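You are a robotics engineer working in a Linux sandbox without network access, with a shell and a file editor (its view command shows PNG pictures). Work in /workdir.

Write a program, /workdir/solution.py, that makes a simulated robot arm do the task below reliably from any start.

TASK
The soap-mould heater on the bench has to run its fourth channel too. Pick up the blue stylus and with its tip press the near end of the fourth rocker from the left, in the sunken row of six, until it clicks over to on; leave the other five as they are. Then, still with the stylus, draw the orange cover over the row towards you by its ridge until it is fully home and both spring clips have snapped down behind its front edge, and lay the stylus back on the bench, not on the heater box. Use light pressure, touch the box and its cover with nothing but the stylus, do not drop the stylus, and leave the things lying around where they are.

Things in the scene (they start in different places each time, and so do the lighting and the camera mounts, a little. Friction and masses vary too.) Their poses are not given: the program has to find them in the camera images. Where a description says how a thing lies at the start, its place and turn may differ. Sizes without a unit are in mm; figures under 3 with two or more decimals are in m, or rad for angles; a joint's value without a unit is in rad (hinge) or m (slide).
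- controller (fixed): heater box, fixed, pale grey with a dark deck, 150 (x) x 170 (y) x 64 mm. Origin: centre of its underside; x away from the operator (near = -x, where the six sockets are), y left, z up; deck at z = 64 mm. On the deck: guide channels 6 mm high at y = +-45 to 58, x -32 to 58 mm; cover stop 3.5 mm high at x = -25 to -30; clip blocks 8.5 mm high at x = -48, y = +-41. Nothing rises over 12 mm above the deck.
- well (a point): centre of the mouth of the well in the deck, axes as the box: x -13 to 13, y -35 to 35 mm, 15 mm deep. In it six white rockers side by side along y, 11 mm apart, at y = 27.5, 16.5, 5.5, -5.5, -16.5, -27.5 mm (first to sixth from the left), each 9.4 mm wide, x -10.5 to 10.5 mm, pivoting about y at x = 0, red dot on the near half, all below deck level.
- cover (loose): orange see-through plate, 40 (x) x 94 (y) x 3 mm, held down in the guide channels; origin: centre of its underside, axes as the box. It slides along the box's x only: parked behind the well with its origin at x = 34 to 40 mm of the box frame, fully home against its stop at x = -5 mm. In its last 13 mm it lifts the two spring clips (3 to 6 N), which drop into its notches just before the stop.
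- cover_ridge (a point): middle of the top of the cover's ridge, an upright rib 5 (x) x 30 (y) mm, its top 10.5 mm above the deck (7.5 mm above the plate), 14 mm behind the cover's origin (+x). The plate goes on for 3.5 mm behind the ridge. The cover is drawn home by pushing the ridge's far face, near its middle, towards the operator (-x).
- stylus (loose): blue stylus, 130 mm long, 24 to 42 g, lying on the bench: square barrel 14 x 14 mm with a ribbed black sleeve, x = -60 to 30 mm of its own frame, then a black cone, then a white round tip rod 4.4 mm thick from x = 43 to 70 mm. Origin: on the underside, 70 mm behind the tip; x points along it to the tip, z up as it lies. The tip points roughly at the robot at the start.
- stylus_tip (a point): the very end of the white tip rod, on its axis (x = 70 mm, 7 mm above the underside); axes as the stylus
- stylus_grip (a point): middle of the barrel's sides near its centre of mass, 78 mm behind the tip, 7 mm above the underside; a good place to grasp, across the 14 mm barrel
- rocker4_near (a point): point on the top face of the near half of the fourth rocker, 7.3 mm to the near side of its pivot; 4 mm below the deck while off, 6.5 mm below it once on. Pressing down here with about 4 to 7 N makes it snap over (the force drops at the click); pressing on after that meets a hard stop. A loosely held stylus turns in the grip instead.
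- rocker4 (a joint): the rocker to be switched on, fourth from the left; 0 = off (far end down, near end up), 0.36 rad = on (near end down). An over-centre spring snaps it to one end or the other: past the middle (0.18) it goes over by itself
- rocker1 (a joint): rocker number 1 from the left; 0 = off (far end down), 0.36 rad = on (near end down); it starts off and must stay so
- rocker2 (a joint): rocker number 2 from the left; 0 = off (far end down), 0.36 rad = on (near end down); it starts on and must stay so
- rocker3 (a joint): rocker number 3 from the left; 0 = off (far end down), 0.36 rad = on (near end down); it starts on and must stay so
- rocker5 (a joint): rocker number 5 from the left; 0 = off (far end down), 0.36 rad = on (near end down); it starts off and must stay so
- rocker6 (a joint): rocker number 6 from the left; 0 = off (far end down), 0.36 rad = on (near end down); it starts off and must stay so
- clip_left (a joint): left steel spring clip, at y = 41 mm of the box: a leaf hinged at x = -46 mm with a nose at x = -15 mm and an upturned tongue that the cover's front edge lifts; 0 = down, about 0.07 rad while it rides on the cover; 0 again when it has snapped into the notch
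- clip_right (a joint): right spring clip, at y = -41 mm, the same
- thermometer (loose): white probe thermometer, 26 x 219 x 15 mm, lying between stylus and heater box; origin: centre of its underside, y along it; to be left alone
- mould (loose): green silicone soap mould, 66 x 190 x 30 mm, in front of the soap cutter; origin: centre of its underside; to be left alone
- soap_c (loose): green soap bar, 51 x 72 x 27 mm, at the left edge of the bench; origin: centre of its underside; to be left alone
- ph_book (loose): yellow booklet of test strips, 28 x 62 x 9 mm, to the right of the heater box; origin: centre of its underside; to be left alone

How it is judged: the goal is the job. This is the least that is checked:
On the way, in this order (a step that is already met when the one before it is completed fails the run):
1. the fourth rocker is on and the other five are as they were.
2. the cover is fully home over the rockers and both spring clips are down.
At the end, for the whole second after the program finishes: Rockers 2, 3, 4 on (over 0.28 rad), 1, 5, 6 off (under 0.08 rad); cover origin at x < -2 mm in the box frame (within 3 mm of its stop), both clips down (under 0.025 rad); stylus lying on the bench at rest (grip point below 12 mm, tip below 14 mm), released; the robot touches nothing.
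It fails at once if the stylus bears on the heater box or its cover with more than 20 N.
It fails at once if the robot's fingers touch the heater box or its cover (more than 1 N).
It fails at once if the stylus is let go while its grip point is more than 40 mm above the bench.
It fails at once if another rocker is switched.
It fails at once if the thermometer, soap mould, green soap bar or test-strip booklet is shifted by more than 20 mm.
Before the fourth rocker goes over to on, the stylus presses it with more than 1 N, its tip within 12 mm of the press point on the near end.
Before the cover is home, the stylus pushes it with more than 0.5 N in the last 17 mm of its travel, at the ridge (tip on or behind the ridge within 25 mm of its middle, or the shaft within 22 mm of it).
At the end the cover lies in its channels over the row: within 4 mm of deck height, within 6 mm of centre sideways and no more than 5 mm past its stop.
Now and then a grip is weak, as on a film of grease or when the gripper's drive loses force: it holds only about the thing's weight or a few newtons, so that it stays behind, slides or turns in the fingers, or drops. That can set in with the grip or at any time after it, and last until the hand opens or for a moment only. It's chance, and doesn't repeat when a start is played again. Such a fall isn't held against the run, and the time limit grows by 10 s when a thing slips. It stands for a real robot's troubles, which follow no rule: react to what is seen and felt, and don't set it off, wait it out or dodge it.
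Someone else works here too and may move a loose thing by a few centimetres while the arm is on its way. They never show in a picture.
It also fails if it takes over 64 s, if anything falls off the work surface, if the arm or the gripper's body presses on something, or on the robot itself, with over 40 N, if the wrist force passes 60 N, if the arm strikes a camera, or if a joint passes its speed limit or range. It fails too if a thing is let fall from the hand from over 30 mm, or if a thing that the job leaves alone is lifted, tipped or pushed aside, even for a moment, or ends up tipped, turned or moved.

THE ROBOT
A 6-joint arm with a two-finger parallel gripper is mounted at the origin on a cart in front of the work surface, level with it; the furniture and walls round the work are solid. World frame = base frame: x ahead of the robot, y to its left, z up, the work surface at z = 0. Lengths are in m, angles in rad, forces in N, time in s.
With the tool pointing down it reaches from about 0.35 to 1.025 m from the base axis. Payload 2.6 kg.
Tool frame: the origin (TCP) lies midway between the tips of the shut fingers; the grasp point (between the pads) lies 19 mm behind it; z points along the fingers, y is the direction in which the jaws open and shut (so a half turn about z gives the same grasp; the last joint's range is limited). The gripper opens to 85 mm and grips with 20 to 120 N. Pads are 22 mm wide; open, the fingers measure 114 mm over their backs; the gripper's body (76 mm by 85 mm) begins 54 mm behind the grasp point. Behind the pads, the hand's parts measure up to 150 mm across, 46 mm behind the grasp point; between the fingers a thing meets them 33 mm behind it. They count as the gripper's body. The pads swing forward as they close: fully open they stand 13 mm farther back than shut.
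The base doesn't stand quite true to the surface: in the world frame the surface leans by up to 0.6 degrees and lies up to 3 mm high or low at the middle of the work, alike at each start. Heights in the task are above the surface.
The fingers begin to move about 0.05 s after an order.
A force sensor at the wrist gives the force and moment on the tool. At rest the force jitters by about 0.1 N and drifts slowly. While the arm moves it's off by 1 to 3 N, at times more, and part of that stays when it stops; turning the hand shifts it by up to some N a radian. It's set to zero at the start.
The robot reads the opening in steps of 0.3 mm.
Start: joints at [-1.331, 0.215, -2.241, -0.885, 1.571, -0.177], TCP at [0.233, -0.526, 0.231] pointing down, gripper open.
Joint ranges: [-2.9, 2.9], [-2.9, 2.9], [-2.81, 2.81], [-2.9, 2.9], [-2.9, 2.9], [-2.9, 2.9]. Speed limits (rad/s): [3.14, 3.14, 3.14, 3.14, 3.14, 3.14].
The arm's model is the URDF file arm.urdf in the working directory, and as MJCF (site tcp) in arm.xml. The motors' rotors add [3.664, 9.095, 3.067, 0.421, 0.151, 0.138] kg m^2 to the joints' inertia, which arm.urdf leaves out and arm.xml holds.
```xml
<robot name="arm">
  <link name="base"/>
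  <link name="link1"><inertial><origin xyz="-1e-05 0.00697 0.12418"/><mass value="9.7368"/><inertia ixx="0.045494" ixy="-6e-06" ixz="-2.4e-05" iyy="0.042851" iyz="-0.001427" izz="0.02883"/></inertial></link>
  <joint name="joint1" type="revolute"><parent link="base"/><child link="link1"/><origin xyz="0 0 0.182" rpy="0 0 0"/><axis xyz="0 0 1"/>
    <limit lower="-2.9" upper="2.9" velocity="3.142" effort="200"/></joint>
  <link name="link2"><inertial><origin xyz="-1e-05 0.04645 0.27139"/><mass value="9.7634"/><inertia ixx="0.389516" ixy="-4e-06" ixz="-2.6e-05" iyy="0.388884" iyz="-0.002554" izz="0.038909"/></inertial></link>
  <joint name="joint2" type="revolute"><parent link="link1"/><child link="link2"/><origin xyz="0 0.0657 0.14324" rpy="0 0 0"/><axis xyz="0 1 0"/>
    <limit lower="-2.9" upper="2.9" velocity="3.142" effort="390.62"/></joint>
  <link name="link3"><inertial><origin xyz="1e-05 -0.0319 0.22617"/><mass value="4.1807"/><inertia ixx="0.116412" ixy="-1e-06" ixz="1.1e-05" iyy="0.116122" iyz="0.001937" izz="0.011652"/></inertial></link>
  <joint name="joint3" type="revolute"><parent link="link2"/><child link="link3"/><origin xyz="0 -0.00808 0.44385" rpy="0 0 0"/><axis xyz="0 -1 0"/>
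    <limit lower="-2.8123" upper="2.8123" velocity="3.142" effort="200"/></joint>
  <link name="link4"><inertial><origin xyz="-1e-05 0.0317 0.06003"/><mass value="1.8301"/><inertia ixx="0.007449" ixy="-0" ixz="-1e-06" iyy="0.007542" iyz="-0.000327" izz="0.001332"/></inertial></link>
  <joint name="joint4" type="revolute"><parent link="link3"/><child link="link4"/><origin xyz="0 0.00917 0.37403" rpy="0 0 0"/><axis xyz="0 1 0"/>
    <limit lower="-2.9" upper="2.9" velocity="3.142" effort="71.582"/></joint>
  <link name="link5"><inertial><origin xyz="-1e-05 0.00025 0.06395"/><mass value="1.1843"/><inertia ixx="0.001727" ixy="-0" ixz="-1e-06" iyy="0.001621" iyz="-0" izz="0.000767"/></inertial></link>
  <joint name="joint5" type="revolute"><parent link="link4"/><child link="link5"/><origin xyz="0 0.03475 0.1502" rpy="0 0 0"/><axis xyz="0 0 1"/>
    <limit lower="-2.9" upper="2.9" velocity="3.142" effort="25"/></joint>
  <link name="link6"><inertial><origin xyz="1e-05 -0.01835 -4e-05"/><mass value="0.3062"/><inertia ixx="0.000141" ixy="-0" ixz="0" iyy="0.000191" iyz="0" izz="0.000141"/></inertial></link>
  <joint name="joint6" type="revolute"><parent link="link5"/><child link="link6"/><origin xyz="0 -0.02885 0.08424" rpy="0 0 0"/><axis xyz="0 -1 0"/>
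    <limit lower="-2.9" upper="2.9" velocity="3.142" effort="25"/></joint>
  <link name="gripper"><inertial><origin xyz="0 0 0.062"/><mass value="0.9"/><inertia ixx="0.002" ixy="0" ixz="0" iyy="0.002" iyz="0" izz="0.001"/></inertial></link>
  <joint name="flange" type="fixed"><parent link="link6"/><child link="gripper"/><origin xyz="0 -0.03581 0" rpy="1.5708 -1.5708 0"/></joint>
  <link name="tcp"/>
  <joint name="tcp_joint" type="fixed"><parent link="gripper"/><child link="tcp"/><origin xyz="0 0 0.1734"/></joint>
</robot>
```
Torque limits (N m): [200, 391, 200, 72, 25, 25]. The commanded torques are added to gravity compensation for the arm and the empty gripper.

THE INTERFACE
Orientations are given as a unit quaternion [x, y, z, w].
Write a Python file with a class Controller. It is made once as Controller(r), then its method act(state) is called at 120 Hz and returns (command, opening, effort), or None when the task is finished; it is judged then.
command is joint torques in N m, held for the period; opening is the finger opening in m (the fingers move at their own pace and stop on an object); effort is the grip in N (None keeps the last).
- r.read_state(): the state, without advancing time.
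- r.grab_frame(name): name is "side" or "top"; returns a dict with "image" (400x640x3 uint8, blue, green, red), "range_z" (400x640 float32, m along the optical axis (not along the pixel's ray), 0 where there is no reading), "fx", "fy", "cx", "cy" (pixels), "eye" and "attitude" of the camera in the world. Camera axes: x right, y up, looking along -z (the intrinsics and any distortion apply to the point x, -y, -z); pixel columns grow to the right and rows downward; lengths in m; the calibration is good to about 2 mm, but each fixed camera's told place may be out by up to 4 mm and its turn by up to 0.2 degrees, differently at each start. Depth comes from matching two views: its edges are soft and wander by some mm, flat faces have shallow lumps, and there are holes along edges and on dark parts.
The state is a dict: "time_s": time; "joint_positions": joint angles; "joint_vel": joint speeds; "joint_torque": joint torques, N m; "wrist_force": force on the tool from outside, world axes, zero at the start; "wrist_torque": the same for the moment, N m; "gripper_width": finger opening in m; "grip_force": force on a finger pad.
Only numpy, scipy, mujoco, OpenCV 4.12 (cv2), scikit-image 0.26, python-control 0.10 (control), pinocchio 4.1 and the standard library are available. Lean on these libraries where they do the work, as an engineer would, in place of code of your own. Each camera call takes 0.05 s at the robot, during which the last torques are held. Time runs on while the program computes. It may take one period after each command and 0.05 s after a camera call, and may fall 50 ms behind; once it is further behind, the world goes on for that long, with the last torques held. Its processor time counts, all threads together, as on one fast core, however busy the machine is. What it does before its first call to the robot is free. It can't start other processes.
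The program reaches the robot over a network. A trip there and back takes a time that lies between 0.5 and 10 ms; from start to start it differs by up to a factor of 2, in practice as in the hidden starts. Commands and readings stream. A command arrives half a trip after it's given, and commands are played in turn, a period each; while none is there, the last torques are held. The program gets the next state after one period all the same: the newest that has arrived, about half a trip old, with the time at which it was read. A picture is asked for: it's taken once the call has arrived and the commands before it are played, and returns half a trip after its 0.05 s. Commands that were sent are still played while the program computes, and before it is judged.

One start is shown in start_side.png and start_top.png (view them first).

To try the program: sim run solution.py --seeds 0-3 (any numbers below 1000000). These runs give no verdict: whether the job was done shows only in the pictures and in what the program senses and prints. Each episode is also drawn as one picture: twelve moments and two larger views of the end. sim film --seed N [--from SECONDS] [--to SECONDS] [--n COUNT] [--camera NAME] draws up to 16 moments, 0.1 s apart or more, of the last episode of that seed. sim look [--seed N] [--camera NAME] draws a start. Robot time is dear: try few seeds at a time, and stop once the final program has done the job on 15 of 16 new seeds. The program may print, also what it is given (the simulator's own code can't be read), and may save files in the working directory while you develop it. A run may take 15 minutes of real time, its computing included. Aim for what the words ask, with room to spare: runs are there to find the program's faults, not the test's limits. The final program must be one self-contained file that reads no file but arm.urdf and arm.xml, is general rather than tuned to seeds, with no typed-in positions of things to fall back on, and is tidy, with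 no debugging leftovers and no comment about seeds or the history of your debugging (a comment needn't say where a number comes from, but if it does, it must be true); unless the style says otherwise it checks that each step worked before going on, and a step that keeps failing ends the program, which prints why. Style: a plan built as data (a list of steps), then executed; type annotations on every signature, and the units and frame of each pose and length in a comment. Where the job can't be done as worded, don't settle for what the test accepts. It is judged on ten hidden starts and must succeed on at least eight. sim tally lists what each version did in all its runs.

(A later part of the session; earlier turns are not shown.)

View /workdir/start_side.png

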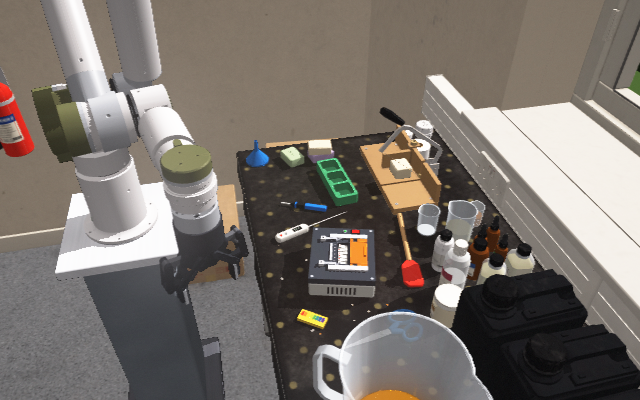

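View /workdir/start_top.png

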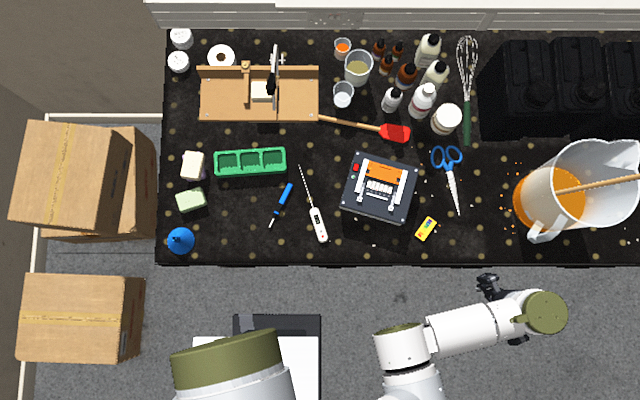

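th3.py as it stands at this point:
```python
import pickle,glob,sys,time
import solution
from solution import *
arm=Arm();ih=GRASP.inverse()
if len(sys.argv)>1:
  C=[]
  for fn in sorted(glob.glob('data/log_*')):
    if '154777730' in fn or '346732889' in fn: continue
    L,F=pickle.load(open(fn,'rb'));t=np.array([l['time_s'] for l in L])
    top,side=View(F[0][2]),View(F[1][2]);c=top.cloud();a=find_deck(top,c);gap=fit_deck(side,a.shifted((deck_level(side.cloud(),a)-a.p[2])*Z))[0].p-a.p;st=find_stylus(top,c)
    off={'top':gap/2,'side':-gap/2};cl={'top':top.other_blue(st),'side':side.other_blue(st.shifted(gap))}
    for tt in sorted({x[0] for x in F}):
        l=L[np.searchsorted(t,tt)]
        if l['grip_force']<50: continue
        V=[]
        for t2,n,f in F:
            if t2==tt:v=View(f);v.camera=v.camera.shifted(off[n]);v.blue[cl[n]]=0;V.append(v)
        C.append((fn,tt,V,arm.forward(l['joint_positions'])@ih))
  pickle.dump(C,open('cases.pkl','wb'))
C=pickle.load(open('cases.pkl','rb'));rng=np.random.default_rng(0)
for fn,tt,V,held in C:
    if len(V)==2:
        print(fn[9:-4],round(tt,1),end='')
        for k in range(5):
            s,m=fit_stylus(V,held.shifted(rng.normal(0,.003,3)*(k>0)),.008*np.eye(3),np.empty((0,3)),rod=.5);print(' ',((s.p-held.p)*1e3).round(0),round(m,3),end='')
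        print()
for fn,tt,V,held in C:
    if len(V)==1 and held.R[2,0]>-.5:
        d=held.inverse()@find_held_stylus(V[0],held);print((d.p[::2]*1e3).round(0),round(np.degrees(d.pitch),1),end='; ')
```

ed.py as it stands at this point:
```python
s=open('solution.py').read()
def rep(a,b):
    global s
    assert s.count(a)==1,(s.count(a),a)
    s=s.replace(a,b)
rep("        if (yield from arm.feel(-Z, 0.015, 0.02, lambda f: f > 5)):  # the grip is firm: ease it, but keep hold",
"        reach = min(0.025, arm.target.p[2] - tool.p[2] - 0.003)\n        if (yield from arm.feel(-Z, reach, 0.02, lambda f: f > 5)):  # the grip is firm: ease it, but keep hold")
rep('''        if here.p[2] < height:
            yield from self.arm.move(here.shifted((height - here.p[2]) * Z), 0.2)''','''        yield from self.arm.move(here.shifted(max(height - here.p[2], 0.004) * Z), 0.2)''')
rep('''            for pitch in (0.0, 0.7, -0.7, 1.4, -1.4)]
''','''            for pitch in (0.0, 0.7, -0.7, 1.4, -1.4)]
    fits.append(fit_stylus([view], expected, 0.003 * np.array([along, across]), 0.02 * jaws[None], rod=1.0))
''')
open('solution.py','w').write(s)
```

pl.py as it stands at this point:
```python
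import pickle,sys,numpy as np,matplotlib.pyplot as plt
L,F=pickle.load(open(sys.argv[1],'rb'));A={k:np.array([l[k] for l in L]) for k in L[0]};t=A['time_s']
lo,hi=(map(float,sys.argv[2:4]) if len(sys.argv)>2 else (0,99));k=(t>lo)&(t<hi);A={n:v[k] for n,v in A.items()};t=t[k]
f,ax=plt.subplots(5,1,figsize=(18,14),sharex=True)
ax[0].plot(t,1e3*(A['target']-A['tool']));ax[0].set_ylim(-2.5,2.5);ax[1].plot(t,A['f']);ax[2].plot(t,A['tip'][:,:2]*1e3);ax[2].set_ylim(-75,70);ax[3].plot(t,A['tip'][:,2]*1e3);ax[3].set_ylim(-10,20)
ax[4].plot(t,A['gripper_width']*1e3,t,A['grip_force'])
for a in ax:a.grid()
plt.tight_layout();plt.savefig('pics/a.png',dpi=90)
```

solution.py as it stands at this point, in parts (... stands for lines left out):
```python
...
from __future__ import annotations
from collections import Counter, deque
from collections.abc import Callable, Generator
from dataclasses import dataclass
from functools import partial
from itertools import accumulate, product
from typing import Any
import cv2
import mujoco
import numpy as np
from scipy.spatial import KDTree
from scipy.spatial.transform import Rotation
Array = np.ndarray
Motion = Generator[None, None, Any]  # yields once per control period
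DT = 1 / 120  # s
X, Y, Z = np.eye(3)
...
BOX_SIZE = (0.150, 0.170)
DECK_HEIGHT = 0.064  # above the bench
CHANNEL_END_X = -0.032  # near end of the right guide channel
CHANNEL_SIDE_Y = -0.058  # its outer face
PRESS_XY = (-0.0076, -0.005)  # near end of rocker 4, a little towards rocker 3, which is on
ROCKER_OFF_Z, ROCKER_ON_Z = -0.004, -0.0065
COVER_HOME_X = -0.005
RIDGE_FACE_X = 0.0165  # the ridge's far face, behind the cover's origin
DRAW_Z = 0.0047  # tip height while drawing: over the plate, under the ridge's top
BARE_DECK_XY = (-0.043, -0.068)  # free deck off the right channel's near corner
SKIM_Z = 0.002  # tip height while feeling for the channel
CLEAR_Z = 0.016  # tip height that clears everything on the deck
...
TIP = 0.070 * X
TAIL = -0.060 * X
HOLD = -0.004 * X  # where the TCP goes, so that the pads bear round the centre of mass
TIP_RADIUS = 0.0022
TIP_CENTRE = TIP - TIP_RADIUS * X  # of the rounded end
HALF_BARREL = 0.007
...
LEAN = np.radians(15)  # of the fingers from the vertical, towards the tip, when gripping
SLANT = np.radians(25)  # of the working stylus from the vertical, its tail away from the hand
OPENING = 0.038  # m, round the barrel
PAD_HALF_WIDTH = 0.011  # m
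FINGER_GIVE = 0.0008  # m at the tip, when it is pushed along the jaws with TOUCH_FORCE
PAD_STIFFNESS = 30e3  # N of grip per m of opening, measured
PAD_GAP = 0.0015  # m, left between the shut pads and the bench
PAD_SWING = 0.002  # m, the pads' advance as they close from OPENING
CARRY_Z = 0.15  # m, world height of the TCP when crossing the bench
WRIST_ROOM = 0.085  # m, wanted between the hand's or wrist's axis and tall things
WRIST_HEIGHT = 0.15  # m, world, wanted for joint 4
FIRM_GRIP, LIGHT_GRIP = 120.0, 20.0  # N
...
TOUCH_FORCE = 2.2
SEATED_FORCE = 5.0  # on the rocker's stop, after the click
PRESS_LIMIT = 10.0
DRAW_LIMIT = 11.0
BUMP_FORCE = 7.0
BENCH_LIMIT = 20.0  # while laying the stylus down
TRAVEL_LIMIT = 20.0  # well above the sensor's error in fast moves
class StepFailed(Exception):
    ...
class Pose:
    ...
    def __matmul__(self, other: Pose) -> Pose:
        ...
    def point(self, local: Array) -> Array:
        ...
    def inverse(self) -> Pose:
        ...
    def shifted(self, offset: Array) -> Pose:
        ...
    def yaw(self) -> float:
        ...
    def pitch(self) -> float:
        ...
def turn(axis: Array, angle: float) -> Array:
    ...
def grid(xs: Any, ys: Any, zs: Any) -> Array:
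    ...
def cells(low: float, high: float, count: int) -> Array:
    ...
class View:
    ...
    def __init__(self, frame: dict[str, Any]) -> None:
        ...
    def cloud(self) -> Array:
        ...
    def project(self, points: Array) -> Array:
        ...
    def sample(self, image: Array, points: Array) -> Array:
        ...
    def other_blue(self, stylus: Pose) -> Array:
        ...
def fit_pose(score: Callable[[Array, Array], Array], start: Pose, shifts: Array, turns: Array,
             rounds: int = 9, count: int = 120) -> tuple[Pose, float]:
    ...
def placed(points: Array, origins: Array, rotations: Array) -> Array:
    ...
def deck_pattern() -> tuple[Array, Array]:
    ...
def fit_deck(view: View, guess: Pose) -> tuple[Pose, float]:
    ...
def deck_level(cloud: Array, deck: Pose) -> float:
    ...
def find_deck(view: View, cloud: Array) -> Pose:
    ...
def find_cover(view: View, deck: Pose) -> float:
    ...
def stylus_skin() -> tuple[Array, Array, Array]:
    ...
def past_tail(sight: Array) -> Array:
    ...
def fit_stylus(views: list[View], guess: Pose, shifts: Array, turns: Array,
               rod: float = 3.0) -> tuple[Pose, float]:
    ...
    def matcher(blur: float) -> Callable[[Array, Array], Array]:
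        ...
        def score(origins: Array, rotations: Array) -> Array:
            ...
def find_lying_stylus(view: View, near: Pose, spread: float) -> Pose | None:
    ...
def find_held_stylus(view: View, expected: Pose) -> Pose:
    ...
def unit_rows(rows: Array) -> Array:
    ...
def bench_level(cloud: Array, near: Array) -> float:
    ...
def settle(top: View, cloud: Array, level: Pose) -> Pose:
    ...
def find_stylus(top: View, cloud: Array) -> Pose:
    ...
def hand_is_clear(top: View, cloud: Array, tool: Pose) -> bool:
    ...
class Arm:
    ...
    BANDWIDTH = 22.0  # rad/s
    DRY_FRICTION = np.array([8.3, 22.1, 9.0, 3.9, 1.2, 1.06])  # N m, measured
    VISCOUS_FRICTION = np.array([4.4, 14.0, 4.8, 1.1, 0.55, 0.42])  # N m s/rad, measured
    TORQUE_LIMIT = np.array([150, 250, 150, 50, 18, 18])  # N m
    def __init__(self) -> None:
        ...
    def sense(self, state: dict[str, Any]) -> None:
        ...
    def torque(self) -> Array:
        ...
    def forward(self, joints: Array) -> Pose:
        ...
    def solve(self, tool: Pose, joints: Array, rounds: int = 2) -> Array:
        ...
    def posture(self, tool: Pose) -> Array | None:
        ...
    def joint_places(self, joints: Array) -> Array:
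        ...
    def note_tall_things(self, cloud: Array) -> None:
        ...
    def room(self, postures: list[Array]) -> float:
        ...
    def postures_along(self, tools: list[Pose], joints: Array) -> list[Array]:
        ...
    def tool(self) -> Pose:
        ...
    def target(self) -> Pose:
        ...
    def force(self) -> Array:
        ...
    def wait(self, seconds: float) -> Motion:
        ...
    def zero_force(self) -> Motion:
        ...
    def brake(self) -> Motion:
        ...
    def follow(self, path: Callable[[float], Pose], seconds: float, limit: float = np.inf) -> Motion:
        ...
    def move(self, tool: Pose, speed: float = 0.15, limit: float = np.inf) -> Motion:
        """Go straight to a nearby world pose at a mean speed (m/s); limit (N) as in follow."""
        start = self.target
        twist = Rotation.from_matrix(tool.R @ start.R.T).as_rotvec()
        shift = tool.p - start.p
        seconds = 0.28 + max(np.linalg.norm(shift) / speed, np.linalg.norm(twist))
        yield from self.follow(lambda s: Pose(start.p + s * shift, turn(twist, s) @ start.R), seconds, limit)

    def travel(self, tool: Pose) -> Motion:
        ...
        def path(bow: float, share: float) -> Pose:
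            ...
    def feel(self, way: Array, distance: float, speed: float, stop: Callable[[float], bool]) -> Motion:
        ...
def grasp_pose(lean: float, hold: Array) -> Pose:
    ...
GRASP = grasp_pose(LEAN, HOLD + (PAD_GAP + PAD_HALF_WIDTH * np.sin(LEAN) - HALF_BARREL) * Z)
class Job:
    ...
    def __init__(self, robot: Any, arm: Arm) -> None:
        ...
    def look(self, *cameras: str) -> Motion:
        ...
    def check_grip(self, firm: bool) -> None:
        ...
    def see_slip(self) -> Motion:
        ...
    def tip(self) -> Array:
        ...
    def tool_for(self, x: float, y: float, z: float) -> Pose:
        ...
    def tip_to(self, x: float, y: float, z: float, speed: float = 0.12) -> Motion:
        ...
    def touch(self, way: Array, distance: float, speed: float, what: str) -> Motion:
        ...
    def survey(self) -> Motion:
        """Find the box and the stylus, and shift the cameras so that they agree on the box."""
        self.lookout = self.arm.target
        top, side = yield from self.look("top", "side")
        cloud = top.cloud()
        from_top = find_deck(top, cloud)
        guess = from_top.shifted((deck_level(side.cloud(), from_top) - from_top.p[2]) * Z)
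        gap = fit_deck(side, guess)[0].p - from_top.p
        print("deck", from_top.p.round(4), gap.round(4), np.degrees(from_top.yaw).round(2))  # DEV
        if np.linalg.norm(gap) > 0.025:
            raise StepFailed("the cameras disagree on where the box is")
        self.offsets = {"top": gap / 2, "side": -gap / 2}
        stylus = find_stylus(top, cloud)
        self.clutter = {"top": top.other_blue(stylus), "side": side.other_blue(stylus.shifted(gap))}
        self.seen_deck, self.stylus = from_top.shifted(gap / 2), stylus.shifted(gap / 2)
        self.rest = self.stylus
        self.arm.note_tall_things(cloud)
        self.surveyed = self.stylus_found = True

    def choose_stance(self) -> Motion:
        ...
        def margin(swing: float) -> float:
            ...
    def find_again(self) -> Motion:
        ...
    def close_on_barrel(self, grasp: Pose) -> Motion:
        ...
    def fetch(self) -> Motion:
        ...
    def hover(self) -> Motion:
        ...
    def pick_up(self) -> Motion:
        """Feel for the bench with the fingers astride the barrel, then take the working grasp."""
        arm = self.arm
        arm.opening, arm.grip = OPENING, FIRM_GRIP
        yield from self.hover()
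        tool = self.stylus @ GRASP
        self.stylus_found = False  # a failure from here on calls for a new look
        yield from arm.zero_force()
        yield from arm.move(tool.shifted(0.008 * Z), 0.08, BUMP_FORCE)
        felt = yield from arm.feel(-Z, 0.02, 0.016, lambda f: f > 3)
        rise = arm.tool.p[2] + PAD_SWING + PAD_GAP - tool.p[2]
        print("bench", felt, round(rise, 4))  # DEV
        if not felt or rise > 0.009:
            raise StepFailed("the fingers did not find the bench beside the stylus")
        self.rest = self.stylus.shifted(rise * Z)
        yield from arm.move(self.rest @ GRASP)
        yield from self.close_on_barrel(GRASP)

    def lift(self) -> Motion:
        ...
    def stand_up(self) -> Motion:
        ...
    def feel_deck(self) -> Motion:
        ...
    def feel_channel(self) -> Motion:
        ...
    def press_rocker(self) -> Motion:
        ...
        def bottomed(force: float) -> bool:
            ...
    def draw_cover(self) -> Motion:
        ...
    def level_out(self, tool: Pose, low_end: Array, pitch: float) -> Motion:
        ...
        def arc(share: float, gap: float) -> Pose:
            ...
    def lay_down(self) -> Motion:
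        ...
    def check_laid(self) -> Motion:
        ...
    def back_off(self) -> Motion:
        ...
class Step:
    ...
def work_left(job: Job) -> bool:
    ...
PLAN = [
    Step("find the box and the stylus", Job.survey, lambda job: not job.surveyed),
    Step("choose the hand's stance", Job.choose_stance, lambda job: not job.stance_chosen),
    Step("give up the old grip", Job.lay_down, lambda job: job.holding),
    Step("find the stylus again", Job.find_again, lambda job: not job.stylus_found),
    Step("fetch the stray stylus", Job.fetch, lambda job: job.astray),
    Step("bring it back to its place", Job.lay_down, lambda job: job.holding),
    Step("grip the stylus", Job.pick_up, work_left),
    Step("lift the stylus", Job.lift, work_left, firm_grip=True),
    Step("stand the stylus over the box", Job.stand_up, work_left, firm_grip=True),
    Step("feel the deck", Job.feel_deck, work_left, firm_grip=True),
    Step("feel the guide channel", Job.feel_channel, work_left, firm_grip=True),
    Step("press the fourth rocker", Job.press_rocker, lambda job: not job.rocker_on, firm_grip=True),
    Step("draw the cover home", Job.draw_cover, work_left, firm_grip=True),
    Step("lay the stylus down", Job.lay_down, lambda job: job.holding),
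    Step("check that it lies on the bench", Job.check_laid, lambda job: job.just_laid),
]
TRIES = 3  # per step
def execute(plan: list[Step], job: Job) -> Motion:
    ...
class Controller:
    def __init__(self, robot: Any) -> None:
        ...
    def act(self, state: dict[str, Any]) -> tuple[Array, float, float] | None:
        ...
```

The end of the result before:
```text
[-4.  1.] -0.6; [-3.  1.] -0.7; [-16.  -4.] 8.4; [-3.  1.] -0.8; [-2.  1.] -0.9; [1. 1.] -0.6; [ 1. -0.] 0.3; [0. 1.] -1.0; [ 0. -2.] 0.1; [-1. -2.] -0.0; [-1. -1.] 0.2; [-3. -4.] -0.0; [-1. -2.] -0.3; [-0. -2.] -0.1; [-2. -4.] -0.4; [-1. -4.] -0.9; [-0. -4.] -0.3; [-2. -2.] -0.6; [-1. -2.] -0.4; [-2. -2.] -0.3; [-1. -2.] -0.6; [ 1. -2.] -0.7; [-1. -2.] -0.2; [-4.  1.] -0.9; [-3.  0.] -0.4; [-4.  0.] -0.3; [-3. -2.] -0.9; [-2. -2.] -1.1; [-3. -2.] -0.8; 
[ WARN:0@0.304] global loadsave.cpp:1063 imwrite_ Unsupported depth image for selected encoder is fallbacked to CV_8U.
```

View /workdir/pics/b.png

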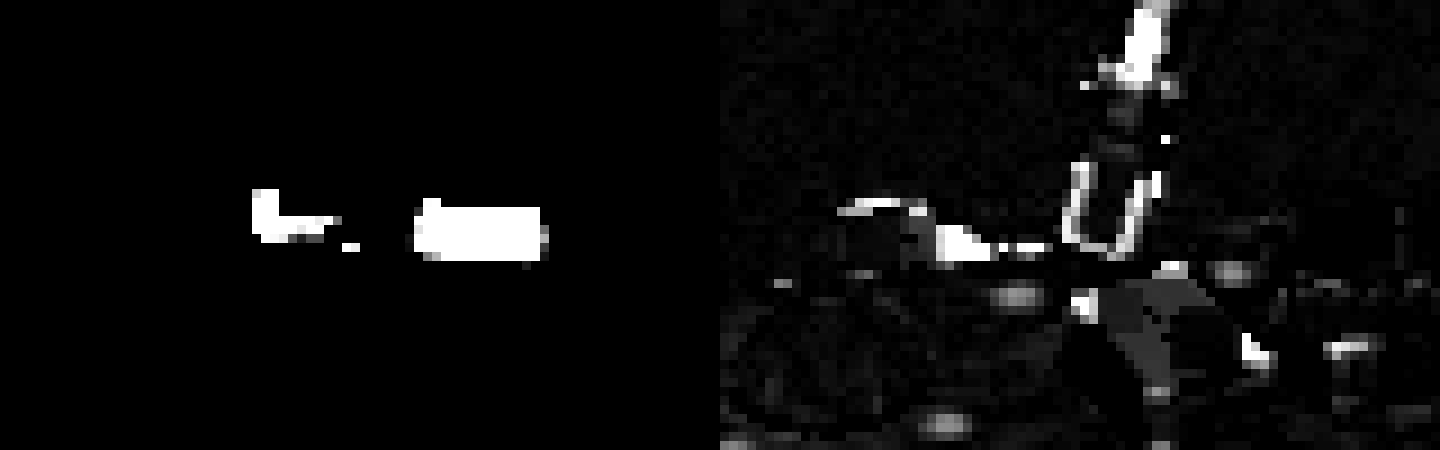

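```bash
cd /workdir; sed -i 's/rod=1.0/rod=0.3/g; s/rod=0.5/rod=0.3/g' solution.py; sed -i 's/rod=.5/rod=.3/' th3.py; python th3.py | cut -c1-600
cat > fault_box.py <<'E'
_s=Job.stand_up;_n=[1]
def _c(s):
    if _n:
        _n.pop()
        P=s.seen_deck@Pose(np.array([PX,PY,.024]),turn(Z,PYAW))@GRASP
        yield from s.arm.travel(P.shifted(.06*Z));yield from s.arm.move(P)
        s.holding=False;s.arm.opening=.025;yield from s.arm.wait(.3);yield from s.arm.move(P.shifted(.05*Z));s.stylus_found=False
        raise StepFailed('injected')
    yield from _s(s)
Job.stand_up=_c
E
(cat solution.py tail.py; echo "PX,PY,PYAW=-.02,0.,2.0"; cat fault_box.py) > f1.py; (cat solution.py tail.py; echo "PX,PY,PYAW=-.005,-.072,3.3"; cat fault_box.py) > f2.py; cat solution.py tail.py fault_turn.py > f3.py
sim run f1.py --seeds 8 & sim run f2.py --seeds 9 > f2.txt & sim run f3.py --seeds 7 > f3.txt; wait; cat f2.txt f3.txt
```

```text
154779920 8.2  [ 3.  1. -2.] 0.37  [ 3.  1. -2.] 0.37  [ 3.  1. -2.] 0.37  [ 3.  1. -2.] 0.37  [ 3.  1. -2.] 0.37
154779920 43.0  [ 3.  2. -2.] 0.376  [ 3.  1. -2.] 0.376  [ 3.  2. -2.] 0.376  [ 3.  2. -2.] 0.376  [ 3.  1. -2.] 0.376
346734437 8.2  [ 3.  2. -2.] 0.373  [ 3.  2. -2.] 0.373  [ 3.  2. -3.] 0.373  [ 3.  2. -2.] 0.373  [ 3.  2. -3.] 0.373
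346734437 32.2  [ 3.  3. -6.] 0.362  [ 3.  2. -6.] 0.36  [ 4.  3. -6.] 0.361  [ 3.  3. -6.] 0.361  [ 3.  3. -6.] 0.361
346749514 8.9  [ 1. -2. -1.] 0.394  [ 2. -2. -1.] 0.394  [ 2. -1. -2.] 0.397  [ 1. -2. -1.] 0.395  [ 2. -1. -2.] 0.397
346749514 39.1  [ 1. -2. -1.] 0.399  [ 1. -2. -1.] 0.399  [ 1. -2. -1.] 0.399  [ 1. -2. -1.] 0.399  [ 1. -2. -1.] 0.399
5927196 8.9  [ 1. -2. -1.] 0.393  [ 1. -2. -1.] 0.393  [ 1. -2. -1.] 0.393  [ 2. -1. -1.] 0.393  [ 1. -2. -0.] 0.392
5947322 13.9  [-1. -1. -2.] 0.381  [-1. -1. -2.] 0.381  [-1. -1. -2.] 0.381  [-1. -1. -2.] 0.381  [-1. -1. -2.] 0.381
5947322 24.8  [-1. -0. -3.] 0.38  [-1. -0. -3.] 0.38  [-1. -0. -3.] 0.38  [-1.  0. -3.] 0.38  [-1.  0. -4.] 0.38
6286063 8.2  [ 3.  1. -2.] 0.376  [ 3.  1. -2.] 0.375  [ 3.  1. -2.] 0.375  [ 3.  1. -2.] 0.375  [ 3.  1. -2.] 0.376
6306374 8.8  [-2. -1.  0.] 0.407  [-2. -1.  1.] 0.407  [-2. -1.  1.] 0.407  [-2. -1.  1.] 0.407  [-2. -1.  1.] 0.407
[-4.  1.] -0.8; [-3.  1.] -0.9; [-3. -0.] 0.5; [-4.  1.] -1.1; [-2.  1.] -0.8; [1. 0.] -0.7; [ 1. -0.] 1.0; [0. 1.] -1.0; [ 0. -2.] 0.2; [-1. -2.] 0.2; [-1. -2.] 0.2; [-3. -4.] -0.0; [-1. -2.] -0.2; [-0. -2.] -0.2; [-3. -4.] -0.5; [-1. -4.] -0.9; [-1. -4.] -0.2; [-2. -2.] 0.0; [-1. -2.] -0.6; [-2. -2.] -0.2; [-1. -2.] -0.6; [-0. -2.] -0.4; [-1. -2.] -0.1; [-4.  1.] -0.9; [-3.  0.] -0.3; [-4.  1.] -0.3; [-3. -2.] -0.9; [-3. -2.] -1.0; [-3. -2.] -0.9; 
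seed 8: ran (29.72 s, 0.47 s of it while the program computed)
  peaks (forces smoothed over 0.04 s; joint_speed as a share of its limit): {'wrist_N': 10.62, 'joint_speed': 0.61}; upsets: ['stylus was moved 16 mm at 1.6 s']
  printed:
    data/log_456304619.pkl
      0.0 s  find the box and the stylus
    deck [ 0.4927 -0.19    0.068 ] [ 0.0019 -0.0053 -0.0006] -3.33
      0.1 s  choose the hand's stance
    stance 0.0 0.0
      0.3 s  grip the stylus
    lying [0.0086 0.0111 0.    ] 162.1 0.93
    lying [0.0002 0.     0.    ] 162.3 0.93
    bench True -0.0018
    width 0.010079999999999999 118.77352952957153
      6.0 s  lift the stylus
    in hand [ 0.0004 -0.     -0.0027] -1.2
      7.4 s  stand the stylus over the box
    upright [ 0.     -0.0034 -0.0007] 0.37
      9.2 s  feel the deck
    touch the deck [-42.99 -68.4   -0.99]
     11.5 s  feel the guide channel
    touch the channel's end [-33.93 -55.11   1.87]
    touch the channel's side [-15.18 -60.69   2.29]
     14.9 s  press the fourth rocker
    touch the rocker [-7.24 -5.3  -3.6 ]
    press True [-7.54 -5.54 -7.12]
     18.3 s  draw the cover home
    draw 0.0631 True [11.49  0.12  5.7 ]
    cover -0.0044
     23.8 s  lay the stylus down
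    in hand [ 0.0004 -0.     -0.0017] -0.4
    laid 0.0004
    in hand [-0.      0.     -0.0025] -0.9
     28.2 s  check that it lies on the bench
    lying [-0.0024 -0.0048  0.    ] 161.6 1.0
    Done: the fourth rocker is on, the cover is home and the stylus is on the bench.
seed 8 drawn, picture: /workdir/pics/film_26_8.png
1 run
seed 9: ran (35.97 s, 0.68 s of it while the program computed)
  peaks (forces smoothed over 0.04 s; joint_speed as a share of its limit): {'wrist_N': 10.81, 'joint_speed': 0.57}; upsets: ['stylus was moved 22 mm at 1.6 s']
  printed:
    data/log_456378359.pkl
      0.0 s  find the box and the stylus
    deck [ 0.4997 -0.3366  0.0722] [-0.0068  0.0049 -0.01  ] -22.62
      0.1 s  choose the hand's stance
    stance 0.0 0.0
      0.3 s  grip the stylus
    lying [-0.0215 -0.0072  0.    ] -169.5 1.02
    lying [-0.0002  0.      0.    ] -169.3 0.99
    bench True -0.0009
    width 0.010079999999999999 118.7798518629279
      5.9 s  lift the stylus
      6.1 s  failed: the grip has gone weak
      6.4 s  give up the old grip
    in hand [-0.0001  0.      0.0034] 0.3
    laid 0.0032
    in hand [-0.0001  0.      0.0034] -0.1
      8.5 s  grip the stylus
    lying [0.0008 0.0074 0.    ] -170.3 0.97
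    lying [-0.     -0.0002  0.    ] -170.2 0.97
    bench True -0.0009
    width 0.010079999999999999 118.77850466757081
     11.9 s  lift the stylus
    in hand [0.0011 0.     0.0058] 0.3
     13.2 s  stand the stylus over the box
    upright [ 0.0012  0.0044 -0.0008] 0.36
     14.9 s  feel the deck
    touch the deck [-42.74 -68.2   -2.04]
     17.3 s  feel the guide channel
    touch the channel's end [-33.08 -55.07   1.71]
    touch the channel's side [-15.18 -60.13   2.37]
     20.9 s  press the fourth rocker
    touch the rocker [-7.24 -5.34 -3.94]
    press True [-7.49 -5.51 -7.33]
     24.3 s  draw the cover home
    draw 0.0588 True [11.01  0.14  5.8 ]
    cover -0.0053
     29.6 s  lay the stylus down
    in hand [0.0022 0.     0.006 ] -0.3
    laid 0.0005
    in hand [ 0.002 -0.     0.006] 0.1
     34.4 s  check that it lies on the bench
    lying [0.0002 0.0077 0.    ] -171.1 0.97
    Done: the fourth rocker is on, the cover is home and the stylus is on the bench.
seed 9 drawn, picture: /workdir/pics/film_27_9.png
1 run
seed 7: ran (47.84 s, 1.02 s of it while the program computed)
  peaks (forces smoothed over 0.04 s; joint_speed as a share of its limit): {'wrist_N': 10.82, 'joint_speed': 0.92}
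  printed:
    data/log_456014845.pkl
      0.0 s  find the box and the stylus
    deck [ 0.5754 -0.2447  0.0618] [-0.0051  0.002   0.0047] -21.44
      0.1 s  choose the hand's stance
    stance 24.000000000000004 0.0
      0.4 s  grip the stylus
    lying [-0.0012 -0.003   0.    ] 148.2 0.96
    bench True 0.0015
    width 0.010079999999999999 118.78995537757874
      5.5 s  lift the stylus
    in hand [-0.002  0.     0.003] -30.8
      6.0 s  failed: the stylus has shifted in the fingers
      6.5 s  give up the old grip
    in hand [-0.0015  0.      0.003 ] -31.0
    laid 0.0051
    in hand [-0.0038 -0.      0.0008] -9.2
     10.7 s  grip the stylus
    lying [ 0.0022 -0.0023  0.    ] 148.6 0.96
    bench True 0.0014
    width 0.010079999999999999 118.79533052444458
     14.0 s  lift the stylus
    in hand [-0.0034  0.      0.0015] 49.0
     14.5 s  failed: the stylus has shifted in the fingers
     14.9 s  give up the old grip
    in hand [-0.0037  0.      0.0016] 49.0
    laid 0.0049
    in hand [ 0.0021 -0.      0.0024] 11.5
     20.0 s  grip the stylus
    lying [-0.0063  0.0018  0.    ] 145.5 0.96
    lying [-0.0001 -0.0005  0.    ] 145.5 0.96
    bench True 0.0014
    width 0.010079999999999999 118.80397081375122
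     24.0 s  lift the stylus
    in hand [-0.0009  0.     -0.0025] -0.9
     25.4 s  stand the stylus over the box
    upright [ 0.0005 -0.0003 -0.0014] 0.41
     27.2 s  feel the deck
    touch the deck [-42.77 -68.23  -0.86]
     29.5 s  feel the guide channel
    touch the channel's end [-32.35 -55.31   1.87]
    touch the channel's side [-15.29 -61.32   2.32]
     33.0 s  press the fourth rocker
    touch the rocker [-7.29 -5.34 -3.74]
    press True [-7.44 -5.55 -7.26]
     36.4 s  draw the cover home
    draw 0.0599 True [10.98  0.24  6.05]
    cover -0.0039
     41.8 s  lay the stylus down
    in hand [-0.0002 -0.     -0.0019] -0.6
    laid 0.0004
    in hand [-0.0001  0.     -0.0023] -0.7
     46.3 s  check that it lies on the bench
    lying [-0.0003 -0.0003  0.    ] 145.5 0.95
    Done: the fourth rocker is on, the cover is home and the stylus is on the bench.
seed 7 drawn, picture: /workdir/pics/film_28_7.png
1 run
```

```bash
cd /workdir; cat > q.py <<'E'
import pickle,glob
from solution import *
seen=set()
for fn in sorted(glob.glob('data/log_*')+glob.glob('old/*')):
    L,F=pickle.load(open(fn,'rb'));V=np.array([l['joint_vel'] for l in L]);i,j=np.unravel_index(abs(V).argmax(),V.shape)
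    top,side=View(F[0][2]),View(F[1][2]);c=top.cloud();a=find_deck(top,c);gap=fit_deck(side,a.shifted((deck_level(side.cloud(),a)-a.p[2])*Z))[0].p-a.p;st=find_stylus(top,c)
    side.camera=side.camera.shifted(-gap);s2,m=fit_stylus([top,side],st,.003*np.eye(3),.03*Z[None]);s3,_=fit_stylus([side],s2,.01*np.array([X,Y]),.1*Z[None])
    # height of sight line above the deck where it crosses the box's left edge
    e=a.inverse().point(side.camera.p);p=a.inverse().point(st.p);k=(.085-p[1])/(e[1]-p[1]);h=p+k*(e-p)
    print(fn[-13:-4],'v',round(abs(V).max()/3.14,2),'t',round(L[i]['time_s'],1),'j',j+1,'|',a.p[:2].round(2),st.p[:2].round(2),((s2.p-st.p)*1e3).round(1),round(m,2),((s3.p-s2.p)*1e3).round(1),'sight',h[[0,2]].round(3))
E
python q.py
```

```text
154777730 v 0.66 t 7.2 j 4 | [ 0.58 -0.24] [0.51 0.09] [ 0.1  0.5 -2.1] 1.06 [-0.3 -0.1  0. ] sight [-0.137  0.085]
154779920 v 0.62 t 37.3 j 4 | [ 0.56 -0.32] [0.46 0.04] [ 0.3 -0.1 -0.4] 1.05 [ 0.6 -0.5  0. ] sight [-0.16  0.12]
346732889 v 0.71 t 6.9 j 4 | [ 0.58 -0.24] [0.51 0.09] [ 0.1  0.5 -2.1] 1.06 [-0.3 -0.1  0. ] sight [-0.137  0.085]
346734437 v 0.7 t 26.5 j 4 | [ 0.56 -0.32] [0.46 0.04] [ 0.3 -0.1 -0.4] 1.05 [ 0.6 -0.5  0. ] sight [-0.16  0.12]
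346749514 v 0.73 t 33.4 j 4 | [ 0.52 -0.25] [0.48 0.07] [ 0.1 -0.1 -0.4] 1.07 [ 0.  -0.3  0. ] sight [-0.109  0.093]
456014845 v 0.92 t 20.6 j 4 | [ 0.58 -0.24] [0.51 0.09] [ 0.1  0.5 -2.1] 1.06 [-0.3 -0.1  0. ] sight [-0.137  0.085]
456304619 v 0.61 t 8.3 j 4 | [ 0.49 -0.19] [0.45 0.08] [ 0.1  0.3 -1.3] 1.02 [-0.2 -0.1  0. ] sight [-0.065  0.076]
456378359 v 0.57 t 30.5 j 6 | [ 0.5  -0.34] [0.46 0.02] [-1.2 -0.7  4.2] 0.98 [-1.5 -0.6  0. ] sight [-0.114  0.122]
g_5927196 v 0.58 t 24.7 j 6 | [ 0.52 -0.25] [0.48 0.07] [ 0.1 -0.1 -0.4] 1.07 [ 0.  -0.3  0. ] sight [-0.109  0.093]
g_5947322 v 0.56 t 40.5 j 6 | [ 0.54 -0.27] [0.43 0.12] [-0.3 -0.1 -0.1] 1.01 [-1.6 -0.5  0. ] sight [-0.171  0.12 ]
g_6286063 v 0.49 t 23.9 j 6 | [ 0.56 -0.32] [0.46 0.04] [ 0.3 -0.1 -0.4] 1.05 [ 0.6 -0.5  0. ] sight [-0.16  0.12]
g_6306374 v 0.62 t 24.5 j 6 | [ 0.58 -0.24] [0.51 0.09] [ 0.1  0.5 -2.1] 1.06 [-0.3 -0.1  0. ] sight [-0.137  0.085]
463443159 v 0.57 t 27.2 j 6 | [ 0.52 -0.38] [0.52 0.09] [-0.5  0.4 -3.6] 1.07 [-1.1 -0.3  0. ] sight [-0.116  0.191]
641080592 v 0.56 t 24.7 j 6 | [ 0.53 -0.36] [0.49 0.09] [-1.4 -0.6  1.4] 0.92 [-1.8 -0.6  0. ] sight [-0.142  0.171]
641080650 v 0.52 t 1.4 j 1 | [ 0.47 -0.38] [0.43 0.12] [-0.5 -0.2  0.4] 0.99 [-0.9 -0.6  0. ] sight [-0.124  0.208]
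641106489 v 0.5 t 1.4 j 1 | [ 0.51 -0.31] [0.45 0.13] [ 0.7  0.5 -1.8] 1.02 [ 0.4 -0.7  0. ] sight [-0.102  0.202]
641110287 v 0.44 t 1.4 j 1 | [ 0.52 -0.25] [0.48 0.07] [ 0.1 -0.1 -0.4] 1.07 [ 0.  -0.3  0. ] sight [-0.109  0.093]
824931701 v 0.78 t 7.8 j 4 | [ 0.51 -0.31] [0.45 0.13] [ 0.7  0.5 -1.8] 1.02 [ 0.4 -0.7  0. ] sight [-0.102  0.202]
824949957 v 0.73 t 8.5 j 4 | [ 0.47 -0.38] [0.43 0.12] [-0.5 -0.2  0.4] 0.99 [-0.9 -0.6  0. ] sight [-0.124  0.208]
824963983 v 0.56 t 30.8 j 6 | [ 0.53 -0.36] [0.49 0.09] [-1.4 -0.6  1.4] 0.92 [-1.8 -0.6  0. ] sight [-0.142  0.171]
```

```bash
cd /workdir; cat > ed.py <<'E'
s=open('solution.py').read()
def rep(a,b):
    global s
    assert s.count(a)==1,(s.count(a),a)
    s=s.replace(a,b)
def between(a,b,new):
    global s
    i=s.index(a);j=s.index(b,i);s=s[:i]+new+s[j:]
rep("        seconds = 0.28 + max(np.linalg.norm(shift) / speed, np.linalg.norm(twist))",
"        widest = np.abs(self.solve(tool, self.goal, rounds=5) - self.goal).max()  # rad\n        seconds = 0.28 + max(np.linalg.norm(shift) / speed, widest)")
between("        stylus = find_stylus(top, cloud)\n","        self.surveyed = self.stylus_found = True",'''        self.seen_deck = from_top.shifted(gap / 2)
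        rough = find_stylus(top, cloud).shifted(gap / 2)
        top.camera, side.camera = top.camera.shifted(gap / 2), side.camera.shifted(-gap / 2)
        self.rest = self.stylus = fit_stylus([top, side], rough, 0.003 * np.eye(3), 0.03 * Z[None])[0]
        self.clutter = {"top": top.other_blue(self.stylus), "side": side.other_blue(self.stylus)}
        self.arm.note_tall_things(cloud)
''')
rep('''arm.move(tool.shifted(0.008 * Z), 0.08, BUMP_FORCE)
        felt = yield from arm.feel(-Z, 0.02,''','''arm.move(tool.shifted(0.008 * Z), 0.08, BUMP_FORCE)
        felt = yield from arm.feel(-Z, 0.022,''')
open('solution.py','w').write(s)
E
python ed.py; sed -i 's/^Job.stand_up=_c/PLAN[:]=[Step(p.name,_c,p.needed,False) if p.run is _s else p for p in PLAN]/' fault_box.py
(cat solution.py tail.py; echo "PX,PY,PYAW=-.02,0.,2.0"; cat fault_box.py) > f1.py; (cat solution.py tail.py; echo "PX,PY,PYAW=-.005,-.072,3.2"; cat fault_box.py) > f2.py
sim run f1.py --seeds 8 & sim run f2.py --seeds 1 > f2.txt ; wait; cat f2.txt
```

```text
seed 8: ran (48.93 s, 0.99 s of it while the program computed)
  peaks (forces smoothed over 0.04 s; joint_speed as a share of its limit): {'wrist_N': 11.18, 'joint_speed': 0.61}; upsets: ['stylus was moved 16 mm at 1.7 s']
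  printed:
    data/log_545372685.pkl
      0.0 s  find the box and the stylus
    deck [ 0.4927 -0.19    0.068 ] [ 0.0019 -0.0053 -0.0006] -3.33
      0.1 s  choose the hand's stance
    stance 0.0 0.0
      0.3 s  grip the stylus
    lying [0.0088 0.0125 0.    ] 162.2 0.93
    lying [ 0.0001 -0.0001  0.    ] 162.1 0.93
    bench True -0.0006
    width 0.010079999999999999 118.8257110118866
      6.0 s  lift the stylus
    in hand [ 0.0003 -0.     -0.0025] -0.9
      7.4 s  stand the stylus over the box
     10.0 s  failed: injected
     10.4 s  find the stylus again
    stylus [ 0.4767 -0.1903  0.0774] [114.6   0.4] True
     11.8 s  fetch the stray stylus
    fetch -0.008 0.0 0.005 0.006708003867810755
    width 0.012039999999999999 39.6869820356369
     17.2 s  bring it back to its place
    in hand [ 0.0012  0.     -0.0067] 1.9
    laid 0.0021
    in hand [ 0.0005  0.     -0.0052] 0.7
     21.4 s  grip the stylus
    lying [-0.0004 -0.0035  0.    ] 162.8 1.07
    bench True 0.0
    width 0.010079999999999999 118.72387290000916
     24.8 s  lift the stylus
    in hand [-0.0011  0.     -0.0024] -0.8
     26.1 s  stand the stylus over the box
    upright [ 0.0004 -0.0032 -0.0007] 0.36
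     28.0 s  feel the deck
    touch the deck [-42.99 -68.29  -2.26]
     30.4 s  feel the guide channel
    touch the channel's end [-33.02 -55.12   1.87]
    touch the channel's side [-15.2  -59.75   2.35]
     33.9 s  press the fourth rocker
    touch the rocker [-7.36 -5.3  -3.65]
    press True [-7.6  -5.6  -7.25]
     37.3 s  draw the cover home
    draw 0.0631 True [11.39  0.02  5.94]
    cover -0.0044
     42.8 s  lay the stylus down
    in hand [-0.0006 -0.     -0.002 ] -1.1
    laid 0.0004
    in hand [-0.0007  0.     -0.0032] 0.2
     47.3 s  check that it lies on the bench
    lying [-0.0014 -0.0034  0.    ] 162.4 1.03
    Done: the fourth rocker is on, the cover is home and the stylus is on the bench.
seed 8 drawn, picture: /workdir/pics/film_30_8.png
1 run
seed 1: ran (53.44 s, 1.07 s of it while the program computed)
  peaks (forces smoothed over 0.04 s; joint_speed as a share of its limit): {'wrist_N': 11.1, 'joint_speed': 0.64}
  printed:
    data/log_545374380.pkl
      0.0 s  find the box and the stylus
    deck [ 0.5104 -0.3116  0.0623] [ 0.0052 -0.002  -0.001 ] 1.3
      0.1 s  choose the hand's stance
    stance -4.0 0.0
      0.3 s  grip the stylus
    lying [ 0.0005 -0.0005  0.    ] -167.2 1.03
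    bench True 0.0043
    width 0.010079999999999999 118.80561423080508
      5.3 s  lift the stylus
      5.5 s  failed: the grip has gone weak
      5.8 s  give up the old grip
    in hand [-0.0014 -0.     -0.0052] 0.6
    laid 0.0033
    in hand [-0.0007 -0.     -0.0049] -0.2
      8.0 s  grip the stylus
    lying [-0.0013  0.0036  0.    ] -167.2 1.03
    bench True 0.0043
    width 0.010079999999999999 118.79370943817776
     10.6 s  lift the stylus
    in hand [-0.0003  0.     -0.0023] -0.1
     11.9 s  stand the stylus over the box
     15.2 s  failed: injected
     15.6 s  find the stylus again
    stylus [ 0.509  -0.3814  0.0643] [-175.7    3.1] True
     16.8 s  fetch the stray stylus
    fetch -0.008 0.0 0.005 0.012109916933661874
    width 0.01232 39.71493163762716
     21.7 s  bring it back to its place
    in hand [-0.0006 -0.     -0.0017] -4.1
     25.1 s  failed: the stylus has slipped out of the fingers
     25.5 s  grip the stylus
    lying [-0.0003 -0.0019  0.    ] -166.7 1.02
    bench True 0.0
    width 0.010079999999999999 118.80707110773074
     29.0 s  lift the stylus
    in hand [-0.0005 -0.     -0.0018] -0.5
     30.4 s  stand the stylus over the box
    upright [ 0.0007  0.0025 -0.0047] 0.39
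     32.5 s  feel the deck
    touch the deck [-42.96 -68.25  -0.38]
     34.7 s  feel the guide channel
    touch the channel's end [-33.5  -55.23   1.98]
    touch the channel's side [-15.44 -60.63   2.07]
     38.2 s  press the fourth rocker
    touch the rocker [-7.42 -5.39 -3.68]
    press True [-7.66 -5.48 -7.16]
     41.6 s  draw the cover home
    draw 0.0596 True [11.2   0.08  5.74]
    cover -0.0045
     47.0 s  lay the stylus down
    in hand [-0.0004  0.     -0.0018] -1.1
    laid 0.0005
    in hand [-0.0006 -0.     -0.0023] -0.2
     51.8 s  check that it lies on the bench
    lying [-0.0013 -0.002   0.    ] -166.7 1.03
    Done: the fourth rocker is on, the cover is home and the stylus is on the bench.
seed 1 drawn, picture: /workdir/pics/film_29_1.png
1 run
```

```bash
cd /workdir; python - <<'E'
import pickle,numpy as np,matplotlib.pyplot as plt
f,ax=plt.subplots(3,2,figsize=(18,11))
for c,(fn,lo,hi) in enumerate((('545372685',13.5,21.5),('545374380',18.5,26))):
    L,F=pickle.load(open(f'data/log_{fn}.pkl','rb'));L=[l for l in L if lo<l['time_s']<hi];t=[l['time_s'] for l in L]
    ax[0,c].plot(t,[l['f'] for l in L]);ax[1,c].plot(t,[l['tool'][2]*1e3 for l in L]);ax[2,c].plot(t,[l['gripper_width']*1e3 for l in L],t,[l['grip_force'] for l in L])
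for a in ax.flat:a.grid()
plt.tight_layout();plt.savefig('pics/a.png',dpi=90)
E
```

View /workdir/pics/a.png

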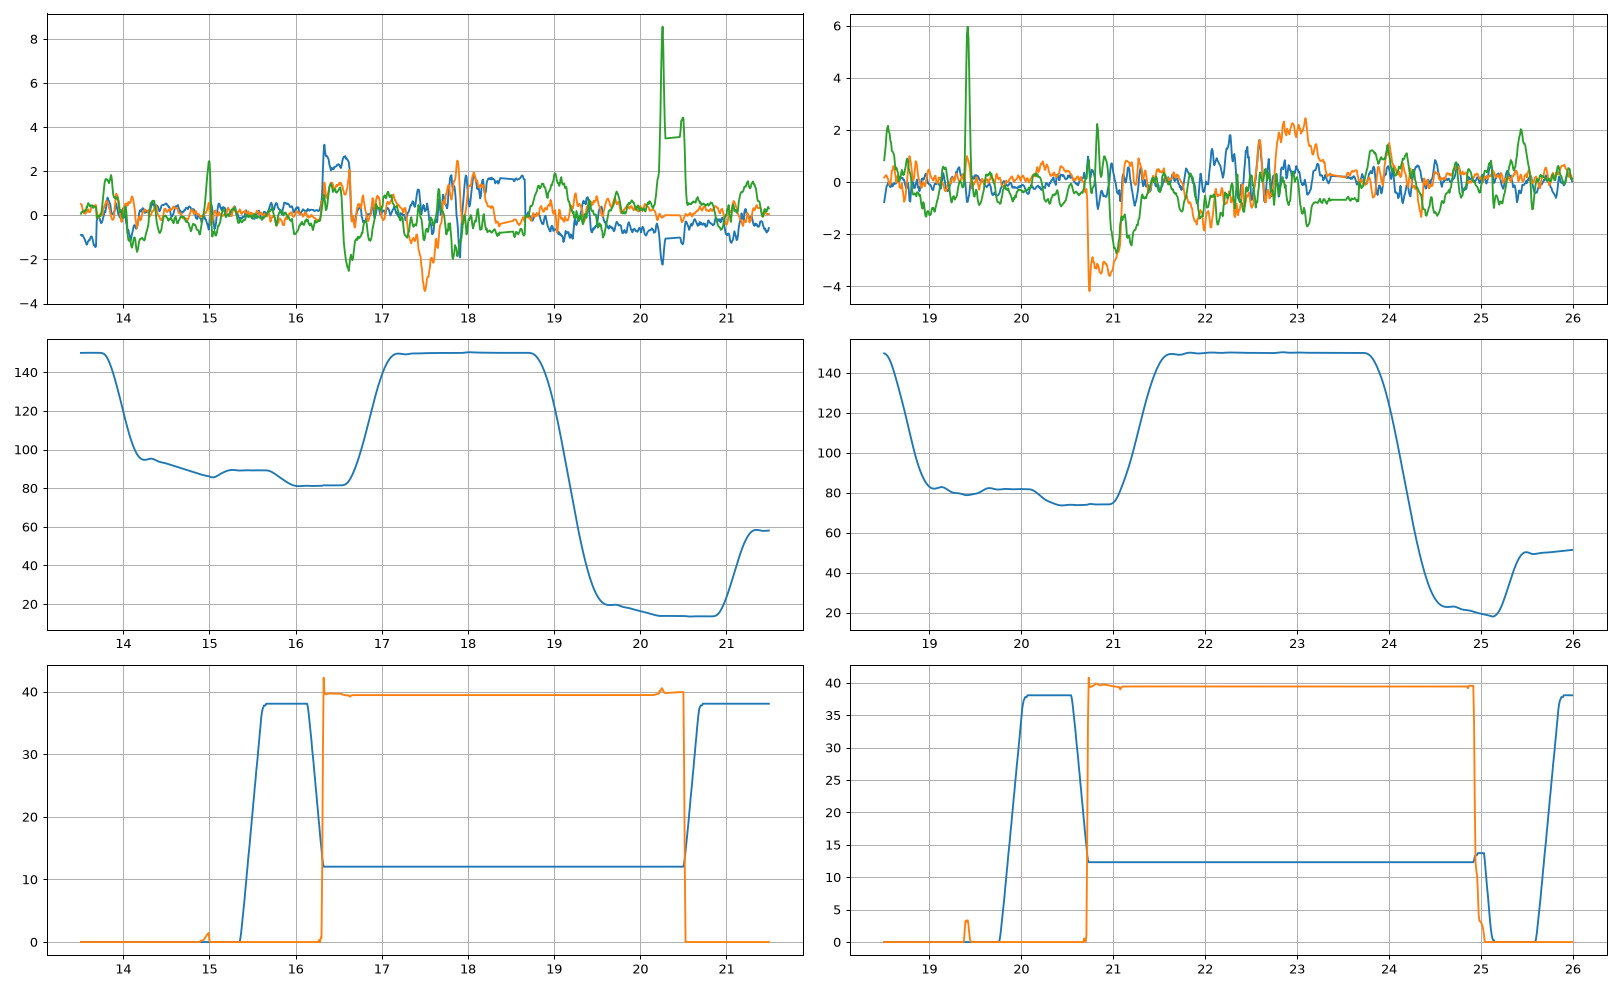

